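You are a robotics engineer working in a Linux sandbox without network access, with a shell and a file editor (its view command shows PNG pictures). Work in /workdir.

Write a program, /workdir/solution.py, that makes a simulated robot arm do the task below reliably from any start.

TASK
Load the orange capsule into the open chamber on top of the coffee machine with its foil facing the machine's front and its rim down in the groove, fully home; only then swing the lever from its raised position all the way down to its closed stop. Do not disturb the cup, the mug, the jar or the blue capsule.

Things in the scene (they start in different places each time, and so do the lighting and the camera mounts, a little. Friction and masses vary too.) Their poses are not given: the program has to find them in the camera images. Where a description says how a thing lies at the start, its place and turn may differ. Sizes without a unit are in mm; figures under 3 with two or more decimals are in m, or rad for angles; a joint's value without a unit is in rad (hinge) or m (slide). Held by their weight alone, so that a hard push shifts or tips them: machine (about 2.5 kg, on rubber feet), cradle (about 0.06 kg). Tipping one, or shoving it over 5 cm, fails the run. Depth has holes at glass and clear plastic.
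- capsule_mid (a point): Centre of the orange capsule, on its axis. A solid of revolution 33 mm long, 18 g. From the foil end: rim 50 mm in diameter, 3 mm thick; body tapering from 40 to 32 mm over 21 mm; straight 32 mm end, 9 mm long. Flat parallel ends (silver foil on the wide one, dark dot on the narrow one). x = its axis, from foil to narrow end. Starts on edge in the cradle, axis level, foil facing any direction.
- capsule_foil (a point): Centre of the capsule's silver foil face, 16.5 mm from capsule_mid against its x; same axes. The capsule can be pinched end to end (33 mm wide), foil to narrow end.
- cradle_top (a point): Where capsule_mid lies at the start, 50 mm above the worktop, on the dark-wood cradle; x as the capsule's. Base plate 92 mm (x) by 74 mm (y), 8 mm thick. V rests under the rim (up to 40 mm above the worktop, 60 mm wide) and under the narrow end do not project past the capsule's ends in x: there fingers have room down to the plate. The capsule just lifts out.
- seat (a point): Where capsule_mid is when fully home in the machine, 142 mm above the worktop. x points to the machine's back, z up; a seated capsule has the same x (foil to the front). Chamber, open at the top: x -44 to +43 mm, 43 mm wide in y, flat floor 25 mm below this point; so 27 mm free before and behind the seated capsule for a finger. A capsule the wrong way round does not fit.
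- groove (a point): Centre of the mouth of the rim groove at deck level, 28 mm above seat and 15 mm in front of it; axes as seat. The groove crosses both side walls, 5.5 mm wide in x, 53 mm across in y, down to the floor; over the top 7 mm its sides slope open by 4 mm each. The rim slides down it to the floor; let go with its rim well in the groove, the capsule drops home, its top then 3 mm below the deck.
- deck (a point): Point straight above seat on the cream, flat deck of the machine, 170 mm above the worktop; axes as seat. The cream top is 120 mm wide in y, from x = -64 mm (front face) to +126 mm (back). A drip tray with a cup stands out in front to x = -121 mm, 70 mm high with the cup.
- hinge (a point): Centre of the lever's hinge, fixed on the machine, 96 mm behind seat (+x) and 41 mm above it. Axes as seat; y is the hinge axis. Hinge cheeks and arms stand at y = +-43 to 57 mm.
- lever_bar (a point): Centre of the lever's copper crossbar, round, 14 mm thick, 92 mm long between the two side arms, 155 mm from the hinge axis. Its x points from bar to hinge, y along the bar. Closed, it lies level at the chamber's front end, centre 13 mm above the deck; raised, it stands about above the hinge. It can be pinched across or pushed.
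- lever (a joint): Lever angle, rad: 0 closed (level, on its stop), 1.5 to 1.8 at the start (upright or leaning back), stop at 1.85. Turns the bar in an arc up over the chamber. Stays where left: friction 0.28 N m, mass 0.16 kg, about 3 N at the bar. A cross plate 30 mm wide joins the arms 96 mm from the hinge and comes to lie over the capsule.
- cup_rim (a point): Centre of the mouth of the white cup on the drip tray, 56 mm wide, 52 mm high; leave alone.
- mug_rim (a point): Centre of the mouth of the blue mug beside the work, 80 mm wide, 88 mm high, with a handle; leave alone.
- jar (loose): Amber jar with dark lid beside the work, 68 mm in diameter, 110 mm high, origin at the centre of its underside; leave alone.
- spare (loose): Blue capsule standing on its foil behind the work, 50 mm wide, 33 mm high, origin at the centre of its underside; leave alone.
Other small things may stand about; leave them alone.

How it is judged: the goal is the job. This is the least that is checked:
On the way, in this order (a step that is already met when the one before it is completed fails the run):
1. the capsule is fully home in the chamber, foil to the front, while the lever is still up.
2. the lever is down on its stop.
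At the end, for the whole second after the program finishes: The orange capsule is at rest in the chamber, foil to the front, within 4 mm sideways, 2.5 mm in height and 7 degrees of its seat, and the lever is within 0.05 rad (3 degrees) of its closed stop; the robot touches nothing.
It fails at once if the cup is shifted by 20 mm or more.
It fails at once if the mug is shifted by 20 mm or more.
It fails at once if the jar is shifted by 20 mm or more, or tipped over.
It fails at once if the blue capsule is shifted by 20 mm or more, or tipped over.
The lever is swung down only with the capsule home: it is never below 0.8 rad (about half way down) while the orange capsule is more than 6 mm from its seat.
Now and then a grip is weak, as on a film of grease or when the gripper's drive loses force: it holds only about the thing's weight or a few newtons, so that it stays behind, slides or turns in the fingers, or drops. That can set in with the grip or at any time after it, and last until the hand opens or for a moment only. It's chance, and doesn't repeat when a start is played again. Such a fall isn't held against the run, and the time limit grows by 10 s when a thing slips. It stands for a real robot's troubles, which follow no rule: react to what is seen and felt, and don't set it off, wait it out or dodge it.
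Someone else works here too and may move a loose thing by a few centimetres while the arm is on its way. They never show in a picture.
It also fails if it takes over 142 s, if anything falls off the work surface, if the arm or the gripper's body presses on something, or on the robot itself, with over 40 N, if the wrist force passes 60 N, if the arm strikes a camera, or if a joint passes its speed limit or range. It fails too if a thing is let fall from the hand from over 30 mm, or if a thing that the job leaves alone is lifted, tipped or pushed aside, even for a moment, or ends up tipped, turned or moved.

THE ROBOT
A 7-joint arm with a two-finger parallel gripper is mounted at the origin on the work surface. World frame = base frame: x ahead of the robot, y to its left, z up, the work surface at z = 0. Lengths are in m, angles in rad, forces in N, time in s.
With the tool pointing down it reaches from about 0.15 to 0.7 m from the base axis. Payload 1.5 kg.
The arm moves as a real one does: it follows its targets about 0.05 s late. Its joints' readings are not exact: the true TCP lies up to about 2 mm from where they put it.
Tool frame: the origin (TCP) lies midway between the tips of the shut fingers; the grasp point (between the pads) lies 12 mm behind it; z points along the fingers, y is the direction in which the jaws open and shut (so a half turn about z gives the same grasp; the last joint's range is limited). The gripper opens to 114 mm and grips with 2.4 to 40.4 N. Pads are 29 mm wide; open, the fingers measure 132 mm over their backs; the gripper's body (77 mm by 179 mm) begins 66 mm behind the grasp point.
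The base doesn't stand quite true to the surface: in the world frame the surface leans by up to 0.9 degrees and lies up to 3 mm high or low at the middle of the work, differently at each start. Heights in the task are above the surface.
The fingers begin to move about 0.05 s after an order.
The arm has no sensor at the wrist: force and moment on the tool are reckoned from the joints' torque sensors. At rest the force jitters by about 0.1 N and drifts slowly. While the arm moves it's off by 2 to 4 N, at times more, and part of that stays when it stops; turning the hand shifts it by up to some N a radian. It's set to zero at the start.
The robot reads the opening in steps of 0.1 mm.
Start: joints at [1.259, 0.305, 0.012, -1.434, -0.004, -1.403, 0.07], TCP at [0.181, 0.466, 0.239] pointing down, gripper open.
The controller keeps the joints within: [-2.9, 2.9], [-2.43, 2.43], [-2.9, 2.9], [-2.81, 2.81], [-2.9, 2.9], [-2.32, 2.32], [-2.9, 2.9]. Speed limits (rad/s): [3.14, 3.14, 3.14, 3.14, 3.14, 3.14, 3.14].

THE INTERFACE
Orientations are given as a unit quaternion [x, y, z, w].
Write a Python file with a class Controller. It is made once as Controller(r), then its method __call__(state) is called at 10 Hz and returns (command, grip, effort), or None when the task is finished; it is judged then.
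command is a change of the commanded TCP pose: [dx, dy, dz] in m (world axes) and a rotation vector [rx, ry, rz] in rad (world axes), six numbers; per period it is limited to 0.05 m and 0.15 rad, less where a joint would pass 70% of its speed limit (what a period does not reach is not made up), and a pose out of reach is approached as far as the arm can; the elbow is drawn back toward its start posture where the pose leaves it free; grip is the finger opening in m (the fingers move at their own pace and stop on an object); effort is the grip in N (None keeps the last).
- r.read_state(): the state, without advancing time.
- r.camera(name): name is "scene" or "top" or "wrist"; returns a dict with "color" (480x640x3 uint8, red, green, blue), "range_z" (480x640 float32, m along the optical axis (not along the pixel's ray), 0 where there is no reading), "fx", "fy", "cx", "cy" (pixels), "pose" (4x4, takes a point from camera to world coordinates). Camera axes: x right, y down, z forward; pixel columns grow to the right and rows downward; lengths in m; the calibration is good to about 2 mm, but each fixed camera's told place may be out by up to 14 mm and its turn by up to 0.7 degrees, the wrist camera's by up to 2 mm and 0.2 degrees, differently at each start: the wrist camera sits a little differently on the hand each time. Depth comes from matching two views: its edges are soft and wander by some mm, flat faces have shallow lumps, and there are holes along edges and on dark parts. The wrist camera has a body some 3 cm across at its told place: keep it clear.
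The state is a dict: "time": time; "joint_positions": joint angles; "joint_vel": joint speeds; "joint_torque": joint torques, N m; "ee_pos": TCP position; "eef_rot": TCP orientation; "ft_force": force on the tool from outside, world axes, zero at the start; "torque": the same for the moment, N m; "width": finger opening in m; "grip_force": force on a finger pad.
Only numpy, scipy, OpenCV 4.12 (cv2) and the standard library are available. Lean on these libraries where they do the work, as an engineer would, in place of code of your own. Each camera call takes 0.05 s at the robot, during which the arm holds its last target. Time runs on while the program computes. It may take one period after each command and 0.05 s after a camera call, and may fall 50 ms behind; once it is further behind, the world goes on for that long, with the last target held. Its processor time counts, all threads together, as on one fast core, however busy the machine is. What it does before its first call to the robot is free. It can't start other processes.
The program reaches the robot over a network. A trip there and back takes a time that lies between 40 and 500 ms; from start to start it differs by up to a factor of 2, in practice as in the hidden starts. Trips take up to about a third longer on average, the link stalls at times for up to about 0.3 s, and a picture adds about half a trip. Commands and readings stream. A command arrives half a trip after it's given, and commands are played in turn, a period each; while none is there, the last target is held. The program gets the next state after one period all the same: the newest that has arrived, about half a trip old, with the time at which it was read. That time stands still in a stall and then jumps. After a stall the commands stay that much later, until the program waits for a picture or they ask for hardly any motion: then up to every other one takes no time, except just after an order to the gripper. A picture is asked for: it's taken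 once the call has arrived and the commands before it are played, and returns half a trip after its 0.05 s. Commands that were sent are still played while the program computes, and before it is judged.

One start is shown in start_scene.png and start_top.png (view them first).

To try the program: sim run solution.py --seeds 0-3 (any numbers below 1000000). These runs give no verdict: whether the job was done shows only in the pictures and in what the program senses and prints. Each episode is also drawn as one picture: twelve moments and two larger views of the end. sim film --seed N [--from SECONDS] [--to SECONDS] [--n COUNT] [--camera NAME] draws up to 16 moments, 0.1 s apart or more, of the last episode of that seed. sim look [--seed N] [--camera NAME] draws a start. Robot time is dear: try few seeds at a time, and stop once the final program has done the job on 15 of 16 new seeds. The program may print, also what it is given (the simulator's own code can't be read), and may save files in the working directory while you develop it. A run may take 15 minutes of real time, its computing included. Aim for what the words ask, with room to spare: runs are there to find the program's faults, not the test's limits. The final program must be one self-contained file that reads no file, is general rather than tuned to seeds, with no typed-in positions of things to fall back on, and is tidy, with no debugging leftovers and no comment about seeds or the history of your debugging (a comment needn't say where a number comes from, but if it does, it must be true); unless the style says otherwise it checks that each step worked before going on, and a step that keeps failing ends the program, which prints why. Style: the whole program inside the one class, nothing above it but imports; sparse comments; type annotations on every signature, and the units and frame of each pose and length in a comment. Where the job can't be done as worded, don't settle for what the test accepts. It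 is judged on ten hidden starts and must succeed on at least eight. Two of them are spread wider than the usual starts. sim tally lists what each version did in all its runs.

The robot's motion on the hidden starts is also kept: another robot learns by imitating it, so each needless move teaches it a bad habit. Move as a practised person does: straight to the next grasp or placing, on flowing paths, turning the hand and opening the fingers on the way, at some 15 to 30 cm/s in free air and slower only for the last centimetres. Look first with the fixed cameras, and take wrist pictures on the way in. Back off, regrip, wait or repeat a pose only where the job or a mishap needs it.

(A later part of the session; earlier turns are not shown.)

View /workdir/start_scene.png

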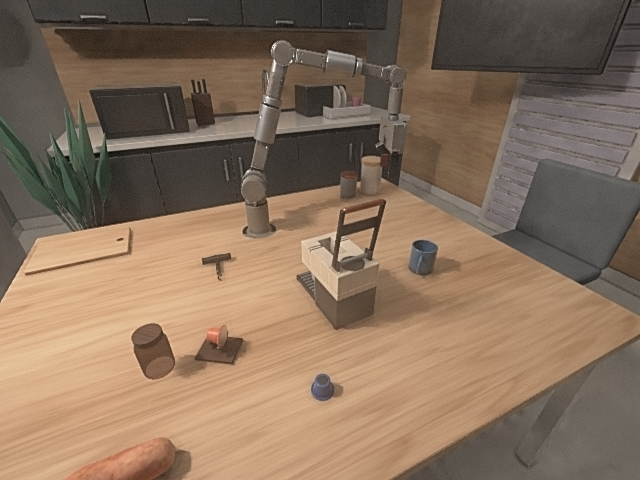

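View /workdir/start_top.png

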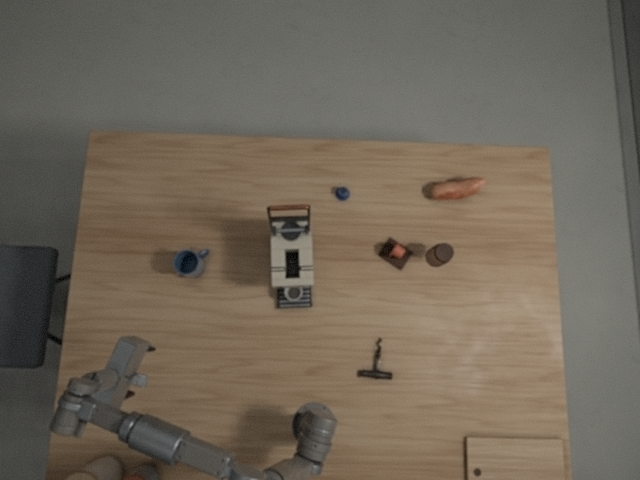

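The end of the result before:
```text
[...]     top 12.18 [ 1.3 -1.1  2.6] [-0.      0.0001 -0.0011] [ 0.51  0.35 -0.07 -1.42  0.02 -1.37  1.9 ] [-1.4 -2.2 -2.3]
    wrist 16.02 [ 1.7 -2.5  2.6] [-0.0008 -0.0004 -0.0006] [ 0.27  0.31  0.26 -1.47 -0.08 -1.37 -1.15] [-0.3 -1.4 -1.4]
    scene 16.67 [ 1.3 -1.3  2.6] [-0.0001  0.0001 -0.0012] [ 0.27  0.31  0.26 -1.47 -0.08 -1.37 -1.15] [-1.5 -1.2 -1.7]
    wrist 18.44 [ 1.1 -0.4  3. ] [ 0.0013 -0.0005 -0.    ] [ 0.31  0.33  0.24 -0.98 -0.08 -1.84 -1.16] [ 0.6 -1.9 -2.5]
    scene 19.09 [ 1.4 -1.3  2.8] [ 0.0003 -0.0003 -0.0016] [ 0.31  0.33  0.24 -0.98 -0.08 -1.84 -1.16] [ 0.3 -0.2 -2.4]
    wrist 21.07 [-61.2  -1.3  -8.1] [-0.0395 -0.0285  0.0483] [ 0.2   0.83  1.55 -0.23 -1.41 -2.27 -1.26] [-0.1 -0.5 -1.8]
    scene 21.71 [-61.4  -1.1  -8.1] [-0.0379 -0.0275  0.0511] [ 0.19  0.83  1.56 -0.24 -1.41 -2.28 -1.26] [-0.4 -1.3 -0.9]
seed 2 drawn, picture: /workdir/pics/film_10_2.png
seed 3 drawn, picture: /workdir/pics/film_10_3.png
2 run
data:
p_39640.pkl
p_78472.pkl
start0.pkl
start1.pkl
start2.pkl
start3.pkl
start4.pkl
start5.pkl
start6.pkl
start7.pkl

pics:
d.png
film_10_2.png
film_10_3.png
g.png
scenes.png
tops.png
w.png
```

```bash
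cd /workdir; cat > dev/v4.py <<'E'
from u import *
from scipy.spatial.transform import Rotation as R
from scipy.optimize import least_squares
A=[pickle.load(open(f'data/p_{k}.pkl','rb')) for k in (39640,78472)]
ims=[]
for log,pics in A:
    w=[p[1]['color'][:,:,::-1] for p in pics if p[0]=='wrist']
    ims.append(np.vstack([w[0],w[2],w[3],w[4]]))
w=[hm(p[1],0,0.25) for p in pics if p[0]=='wrist']; ims.append(np.vstack([w[0],w[2],w[3],w[4]]))
cv2.imwrite('pics/w.png',np.hstack(ims))
S=[l[0] for a in A for l in a[0]][::2]
q=np.array([s['joint_positions'] for s in S]); p=np.array([s['ee_pos'] for s in S]); Rm=R.from_quat([s['eef_rot'] for s in S])
def fk(x,sg):
    r=R.identity(len(q)); t=np.zeros((len(q),3))
    off={0:[0,0,0],1:[x[4],0,x[0]],2:[0,0,0],3:[x[5],0,x[1]],4:[x[6],0,0],5:[x[7],0,x[2]],6:[x[8],0,x[3]]}
    for i,a in enumerate('zyzyzyz'):
        t=t+r.apply(off[i]); r=r*R.from_euler(a,(sg[i]*q[:,i])[:,None])
    return t,r
sg=[1,1,1,-1,1,-1,1]
o=least_squares(lambda x:(fk(x,sg)[0]-p).ravel(),[.2,.4,.3,.3,0,0,0,0,0]); print(o.x.round(4),abs(o.fun).max())
print((fk(o.x,sg)[1].inv()*Rm).as_rotvec()[::30].round(3))
for st,c in A[1][0][:50]: print(round(st['time'],2),(c[:3]*1e3).round(1),(st['ee_pos']*1e3-[1.3,-1.2,2.6]).round(1),st['ft_force'].round(1),st['width'])
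E
python3 dev/v4.py
```

View /workdir/pics/w.png

```text
[-0.9908  0.4547  0.3606 -0.883  -0.0863 -0.0128 -0.1048  0.1349 -0.1024] 0.043254474221508285
[[ 0.     0.     3.142]
 [-0.     0.     3.142]
 [ 0.     0.     3.142]
 [-0.     0.     3.142]
 [ 0.     0.    -3.142]]
0.0 [180.9 462.7 236.1] [178.1 468.6 233.3] [0. 0. 0.] 0.11424
1.25 [184.1 453.2 236.5] [178.3 468.6 233.4] [-0.1 -1.5 -2.3] 0.11424
1.34 [188.7 438.9 237. ] [178.2 468.7 233.4] [ 0.1 -1.2 -2.2] 0.11424
1.45 [195.  420.  237.7] [178.2 468.7 233.4] [ 0.3 -1.  -2.2] 0.11424
1.54 [202.8 396.2 238.7] [178.2 468.7 233.4] [ 0.2 -1.6 -2.5] 0.11424
1.62 [210.6 372.5 239.6] [178.3 468.7 233.5] [-0.6 -0.7 -3.1] 0.113424
1.75 [218.3 348.7 240.5] [179.7 461.1 234.8] [-0.1 -0.5 -0.9] 0.102
1.84 [226.1 325.  241.4] [183.4 449.6 235.8] [ 0.8 -0.7 -1.9] 0.09179999999999999
1.93 [233.9 301.3 242.3] [189.3 435.4 236.8] [ 0.1  0.8 -1.4] 0.082416
2.04 [241.7 277.5 243.2] [197.6 410.8 238.1] [-0.3 -0.8 -1.8] 0.071706
2.14 [249.5 253.8 244.1] [206.  388.2 239.2] [-0.6 -0.8 -1.8] 0.070176
2.25 [257.3 230.1 245. ] [213.3 362.9 240.4] [-0.  -1.4 -2.1] 0.06997199999999999
2.33 [265.1 206.3 245.9] [220.  342.8 241.3] [-1.4  0.6 -1.1] 0.06997199999999999
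2.44 [272.9 182.6 246.8] [229.1 318.8 242.4] [-0.2 -0.5 -2.9] 0.06997199999999999
2.52 [280.7 158.8 247.7] [234.8 300.4 243.3] [ 0.6 -0.5 -1.4] 0.06997199999999999
2.61 [288.6 135.1 248.6] [238.9 290.5 243.3] [ 0.3  1.  -0.5] 0.06997199999999999
2.74 [296.6 111.5 249.2] [249.8 258.1 244.3] [ 1.4  1.2 -2.6] 0.06997199999999999
2.83 [304.8  87.9 249.6] [256.6 233.8 245.2] [ 0.6 -0.6 -0.8] 0.06997199999999999
2.93 [313.2  64.3 249.9] [264.1 210.7 245.9] [-0.1 -0.2 -2. ] 0.06997199999999999
3.04 [321.8  40.9 250. ] [272.5 185.6 247. ] [-0.3 -0.6 -0. ] 0.06997199999999999
3.14 [330.4  17.4 250. ] [280.4 161.7 247.9] [ 0.3  0.1 -1.5] 0.06997199999999999
3.24 [339.1  -6.1 250. ] [288.3 138.  248.7] [-0.5 -0.9 -1.7] 0.06997199999999999
3.33 [347.7 -29.5 250. ] [294.9 118.1 249.1] [-0.8 -0.6 -2.3] 0.06997199999999999
3.42 [356.4 -53.  250. ] [301.5  93.9 248.8] [-0.3 -0.1 -1.3] 0.06997199999999999
3.51 [365.  -76.4 250. ] [306.7  73.3 248.8] [-0.2 -0.7 -2. ] 0.06997199999999999
3.65 [373.7 -99.9 250. ] [319.1  40.3 249.2] [ 0.1 -1.6  0.1] 0.06997199999999999
3.74 [ 381.3 -120.7  247.2] [326.8  19.1 249.2] [ 1.9 -0.3 -0.4] 0.06997199999999999
3.83 [ 387.3 -136.9  239.4] [334.7  -2.1 249.2] [ 0.  -0.6 -2.4] 0.06997199999999999
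3.93 [ 391.5 -148.4  226.7] [343.3 -25.2 249.3] [ 0.8 -2.8 -2.4] 0.06997199999999999
4.05 [ 394.  -155.1  208.9] [353.5 -51.1 249.4] [-1.1 -0.6 -1.6] 0.06997199999999999
4.14 [ 394.8 -157.2  186.1] [362.  -71.6 249.4] [ 0.5 -0.3 -2.8] 0.06997199999999999
4.24 [ 394.8 -157.2  163.9] [370.9 -95.2 249.4] [ 0.4 -0.9 -1.4] 0.06997199999999999
4.35 [ 394.8 -157.2  146.7] [ 378.7 -119.   246.8] [ 0.1 -1.  -0.8] 0.06997199999999999
4.45 [ 394.8 -157.2  134.4] [ 383.6 -137.6  239.6] [-1.1 -1.3 -0.1] 0.06997199999999999
4.53 [ 394.8 -157.2  127.2] [ 388.9 -147.5  230.8] [-0.8 -2.1 -2.8] 0.06997199999999999
4.65 [ 394.8 -157.2  125. ] [ 393.  -156.7  211.9] [-1.1 -0.8 -1.3] 0.06997199999999999
4.72 [ 394.8 -157.2  125. ] [ 394.3 -158.9  195.5] [ 0.3 -2.1 -0.3] 0.06997199999999999
5.62 [ 394.8 -157.2  125. ] [ 395.1 -157.   125.2] [ 1.4 -1.5 -1.8] 0.06997199999999999
5.72 [ 394.8 -157.2  125. ] [ 395.  -157.2  125.1] [ 1.8 -1.2 -1.4] 0.06997199999999999
5.77 [ 394.8 -157.2  125. ] [ 394.9 -157.2  125. ] [ 1.7 -1.5 -1. ] 0.06997199999999999
5.91 [ 394.8 -157.2  125. ] [ 394.9 -157.3  125. ] [ 1.5 -1.6 -1.7] 0.06997199999999999
6.01 [ 394.8 -157.2  130. ] [ 394.9 -157.4  124.5] [ 0.9 -0.7 -1.1] 0.06997199999999999
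7.44 [ 394.8 -157.2  140. ] [ 394.8 -157.3  125. ] [-0.3 -1.2 -0.2] 0.06997199999999999
7.53 [ 394.8 -157.2  155. ] [ 394.8 -157.3  125. ] [-0.2 -1.2 -0.3] 0.06997199999999999
7.63 [ 394.8 -157.2  175. ] [ 394.8 -157.3  125. ] [-0.1 -1.3 -0.3] 0.06997199999999999
7.72 [ 394.8 -157.2  200. ] [ 394.8 -157.3  125. ] [-0.1 -1.2 -0.1] 0.06997199999999999
7.78 [ 395.2 -152.2  220. ] [ 394.8 -157.3  125.1] [ 0.  -1.4 -1.2] 0.06997199999999999
7.92 [ 396.  -142.3  235. ] [ 391.3 -156.   129.3] [ 0.4 -1.8 -2.5] 0.059568
7.99 [ 397.1 -127.3  245. ] [ 391.5 -156.   135.3] [-2.6 -0.7 -2.5] 0.052224
8.11 [ 398.7 -107.4  250. ] [ 394.3 -156.9  152.1] [-0.2 -2.8 -1.5] 0.039168
```

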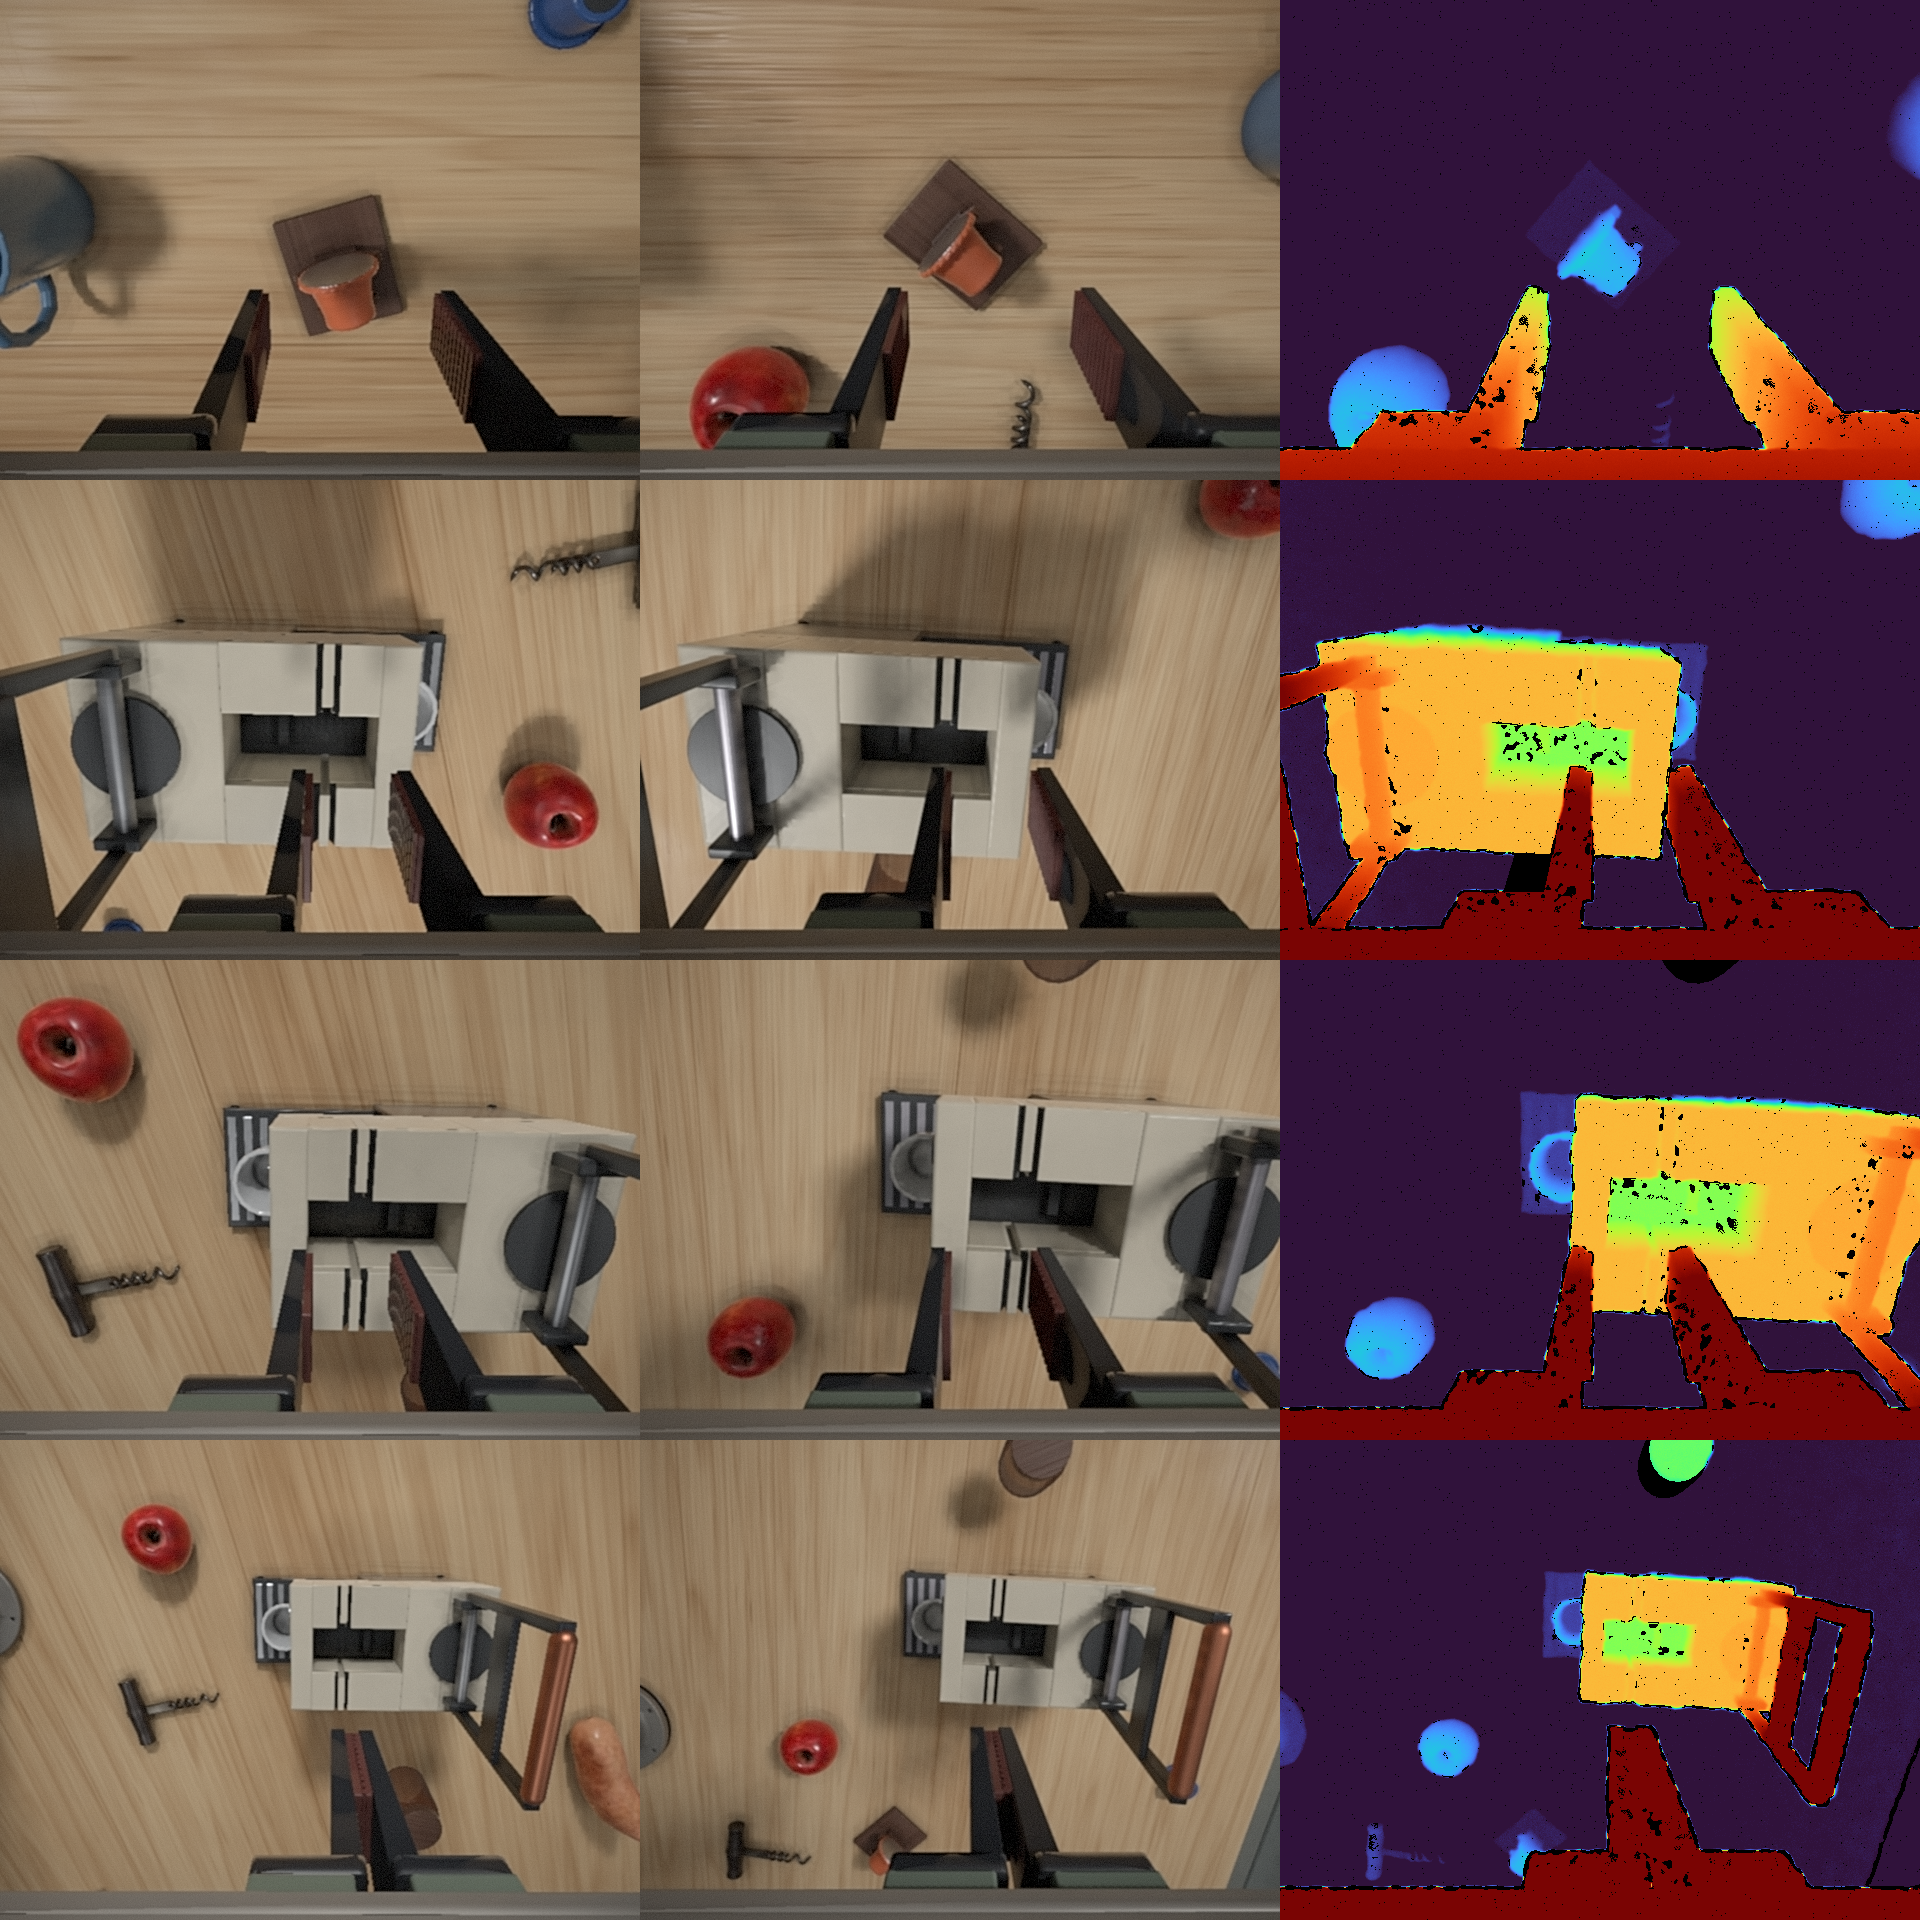

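```bash
cd /workdir; cat > dev/v5.py <<'E'
from u import *
from scipy.spatial.transform import Rotation as R
from scipy.optimize import least_squares
np.set_printoptions(suppress=True,linewidth=150)
A=[pickle.load(open(f'data/p_{k}.pkl','rb')) for k in (39640,78472)]
S=[l[0] for a in A for l in a[0]]
q=np.array([s['joint_positions'] for s in S]); p=np.array([s['ee_pos'] for s in S])
sg=[1,1,1,-1,1,-1,1]
r=R.identity(len(q)); M=[r.as_matrix()]
for i,a in enumerate('zyzyzyz'):
    r=r*R.from_euler(a,(sg[i]*q[:,i])[:,None]); M.append(r.as_matrix())
J=np.concatenate(M,2).reshape(-1,24)
x=np.linalg.lstsq(J,p.ravel(),rcond=1e-7)[0]; print(x.reshape(8,3).round(4),abs(J@x-p.ravel()).max())
rows=[]
for (log,pics),(sx,sy,yaw) in zip(A,[(0.4857,-0.1535,-0.2688),(0.5166,0.2034,0.108)]):
    W=[p for p in pics if p[0]=='wrist']; row=[]
    for _,c,st,cmd in W[2:4]:
        P=cloud(c); k=(abs(P[...,2]-0.17)<0.01)&(c['range_z']>0); Q=P[k]; B=np.c_[Q[:,:2]-[sx,sy],np.ones(len(Q))]; k=np.ones(len(Q),bool)
        for t in (.004,.002,.0015,.0015): w=np.linalg.lstsq(B[k],Q[k,2],rcond=None)[0]; k=abs(B@w-Q[:,2])<t
        print('deck',w.round(4),(B@w-Q[:,2])[k].std()); wd=w
        k=(abs(P[...,2])<0.01)&(c['range_z']>0); Q=P[k]; B=np.c_[Q[:,:2]-[sx,sy],np.ones(len(Q))]; k=np.ones(len(Q),bool)
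        for t in (.004,.002,.002,.002): w=np.linalg.lstsq(B[k],Q[k,2],rcond=None)[0]; k=abs(B@w-Q[:,2])<t
        print('table',w.round(4),(B@w-Q[:,2])[k].std())
        v,u=np.mgrid[-90:90:0.2,-100:90:0.2]*1e-3
        X=np.stack([u*np.cos(yaw)-v*np.sin(yaw),u*np.sin(yaw)+v*np.cos(yaw)],-1); X=np.dstack([X+[sx,sy],X@wd[:2]+wd[2]])
        C=(X-c['pose'][:3,3])@c['pose'][:3,:3]
        row.append(cv2.remap(c['color'][:,:,::-1],(C[...,0]/C[...,2]*c['fx']+c['cx']).astype('f4'),(C[...,1]/C[...,2]*c['fy']+c['cy']).astype('f4'),cv2.INTER_CUBIC))
    rows.append(np.hstack(row))
cv2.imwrite('pics/w.png',np.vstack(rows))
ims=[]
for log,pics in A:
    for n,c,st,cmd in [p for p in pics if p[0]=='scene'][1:4]:
        C=(st['ee_pos']+[0,0,0.1]-c['pose'][:3,3])@c['pose'][:3,:3]; u,v=C[:2]/C[2]*c['fx']+[c['cx'],c['cy']]
        ims.append(cv2.resize(cv2.getRectSubPix(c['color'],(140,140),(u,v))[:,:,::-1],None,fx=4,fy=4,interpolation=cv2.INTER_CUBIC))
cv2.imwrite('pics/g.png',np.vstack([np.hstack(ims[:3]),np.hstack(ims[3:])]))
E
python3 dev/v5.py
```

View /workdir/pics/w.png

View /workdir/pics/g.png

```text
[[-0.     -0.      0.101 ]
 [-0.      0.0288  0.101 ]
 [ 0.      0.0288  0.2192]
 [ 0.     -0.0281  0.2192]
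 [-0.     -0.0281  0.1859]
 [ 0.     -0.0174  0.1859]
 [-0.     -0.0173  0.1597]
 [-0.      0.      0.1597]] 1.0269562977782698e-15
deck [-0.0012  0.0124  0.166 ] 0.0006210564775593448
table [-0.0023  0.0123 -0.0047] 0.000782373852352324
deck [0.0025 0.011  0.1663] 0.0006232401600461084
table [ 0.0014  0.0114 -0.0044] 0.0007750734568282186
deck [0.0133 0.0044 0.1685] 0.0006197657604734779
table [ 0.0127  0.0041 -0.0019] 0.0007781554356327005
deck [0.0114 0.0022 0.1684] 0.0006233428694371653
table [ 0.0106  0.0023 -0.002 ] 0.0007762381352881358
```

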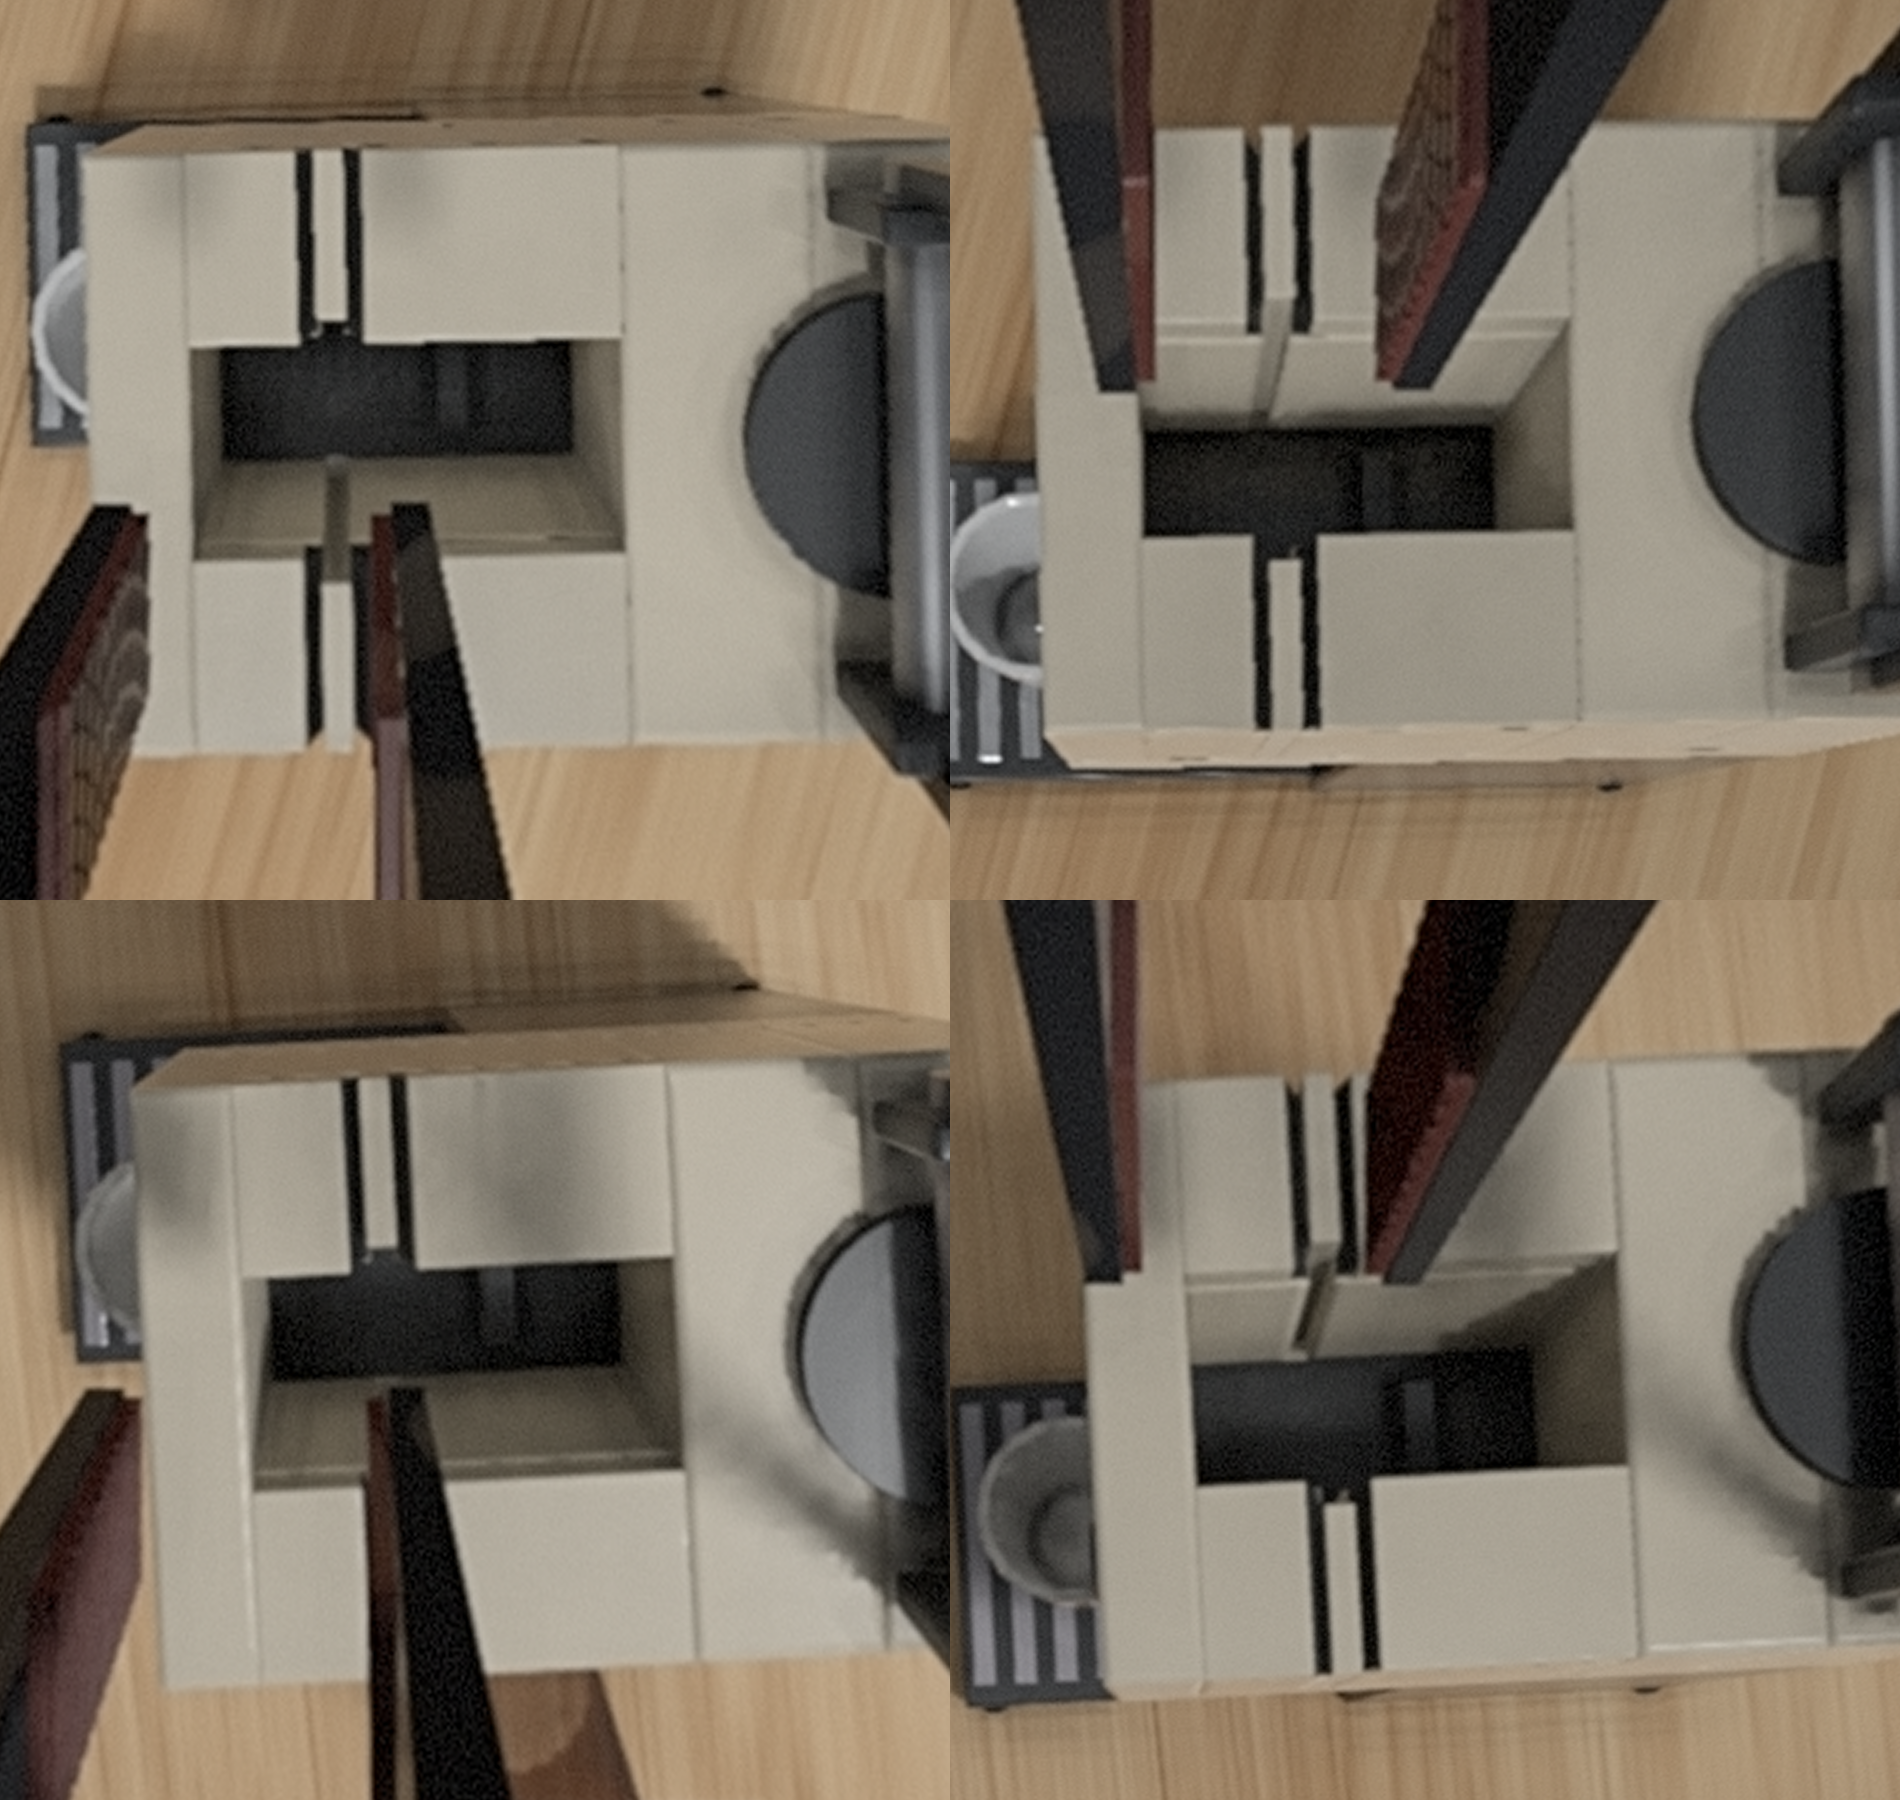

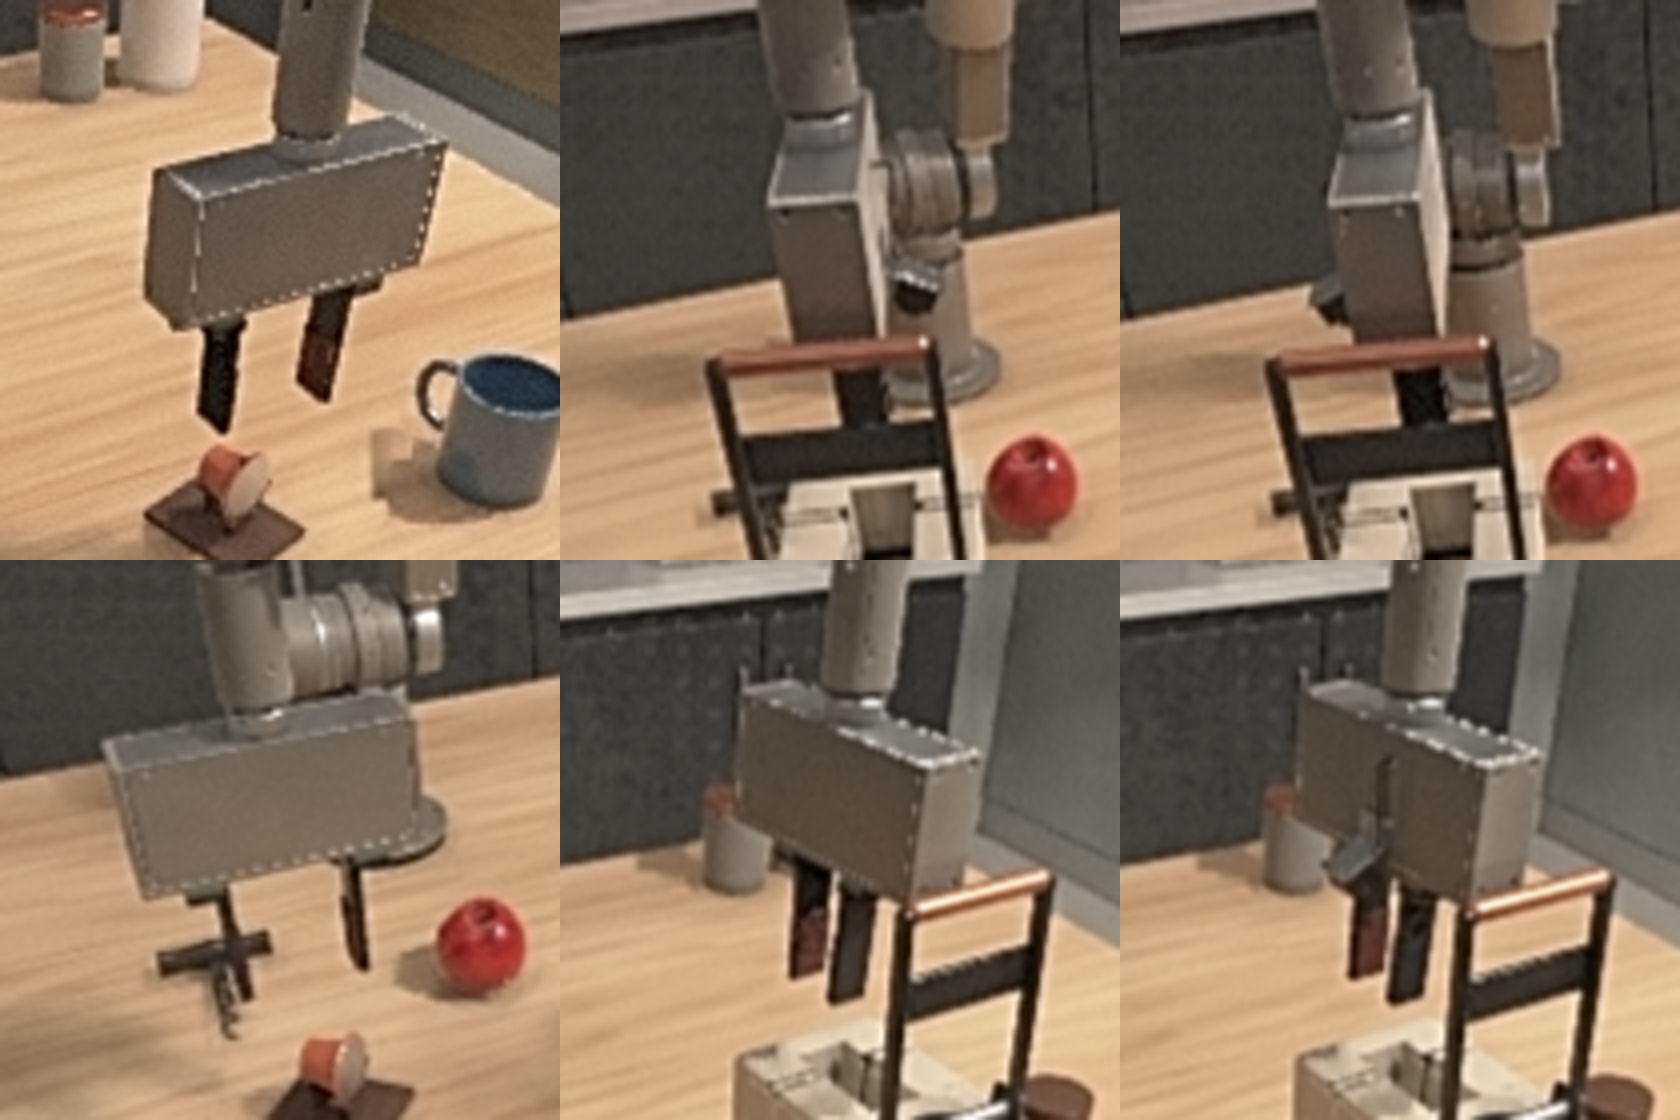

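```bash
cd /workdir; cat > dev/v6.py <<'E'
from u import *
from scipy.spatial.transform import Rotation as R
A=[pickle.load(open(f'data/p_{k}.pkl','rb')) for k in (39640,78472)]
def canvas():
    im=np.full((900,660,3),255,np.uint8)
    for g in range(-100,101,20): cv2.line(im,(330+g*3,0),(330+g*3,900),(220,220,220)); cv2.putText(im,str(g),(320+g*3,890),0,.4,(0,0,0))
    for g in range(-260,21,20): cv2.line(im,(0,810+g*3),(660,810+g*3),(220,220,220)); cv2.putText(im,str(g),(0,810+g*3),0,.4,(0,0,0))
    return im
out=[]
for log,pics in A[:1]:
  a,b=canvas(),canvas()
  for n,c,st,cmd in pics[2:]:
    if n=='top': continue
    P=cloud(c); z=c['range_z']; k=np.ones((3,3),'u1'); ok=(z>0)&(cv2.dilate(z,k)-cv2.erode(z,k)<0.02)
    Q=R.from_quat(st['eef_rot']).inv().apply(P[ok]-st['ee_pos'])*1e3
    Q=Q[(abs(Q[:,0])<109)&(abs(Q[:,1])<109)&(Q[:,2]>-269)&(Q[:,2]<10)]
    if n=='wrist' and abs(st['width']-0.033)>0.002: continue
    col=(255,0,0) if n=='scene' else (0,0,255)
    a[(810+Q[:,2]*3).astype(int),(330+Q[:,0]*3).astype(int)]=col
    b[(810+Q[:,2]*3).astype(int),(330+Q[:,1]*3).astype(int)]=col
  out+=[a,b]
l=canvas(); sx,sy,yaw=0.4703,-0.1497,-0.285
for i,(n,c,st,cmd) in enumerate([p for p in A[0][1] if p[0]=='wrist'][2:]):
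    P=cloud(c); z=c['range_z']; ok=(z>0)&(cv2.dilate(z,k)-cv2.erode(z,k)<0.01)
    Q=R.from_euler('z',-yaw).apply(P[ok]-[sx,sy,0.166])*1e3-[50,0,0]
    Q=Q[(abs(Q[:,0])<109)&(abs(Q[:,1])<58)&(Q[:,2]<269)&(Q[:,2]>-20)]
    l[(810-Q[:,2]*3).astype(int),(330+Q[:,0]*3).astype(int)]=[(255,0,0),(0,150,0),(0,0,255),(0,0,0)][i]
cv2.imwrite('pics/g.png',np.hstack(out+[l]))
E
python3 dev/v6.py
```

View /workdir/pics/g.png

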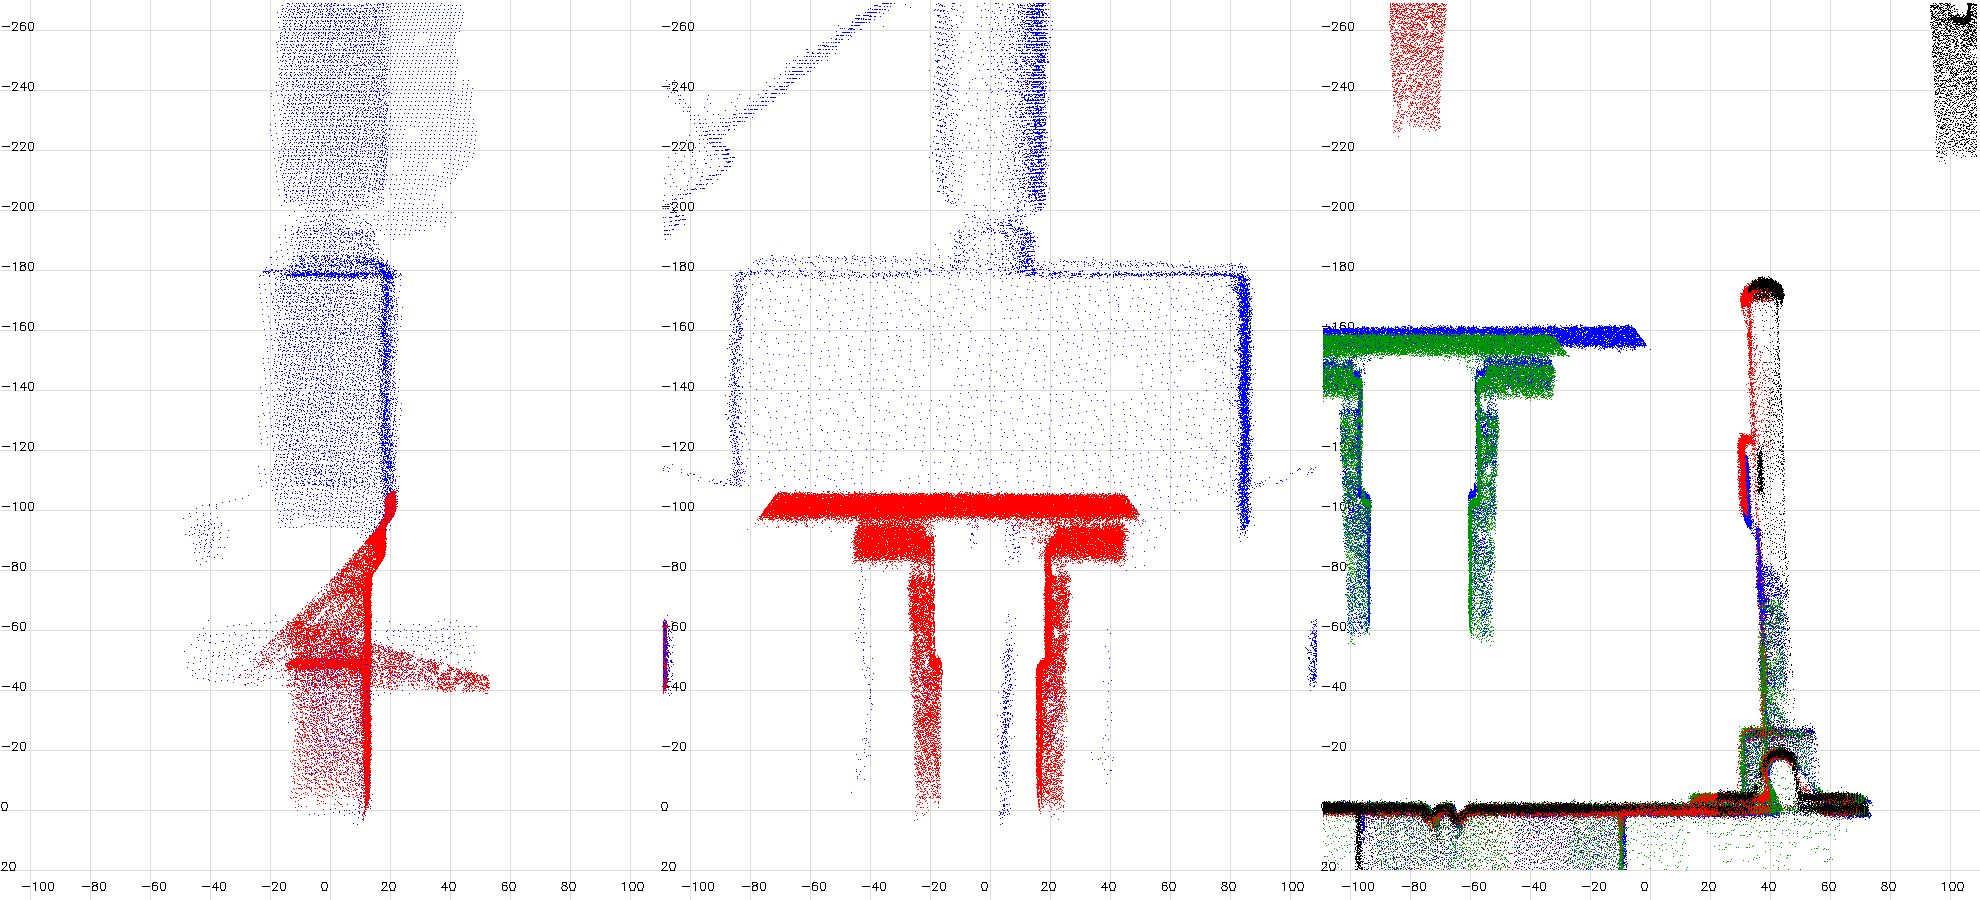

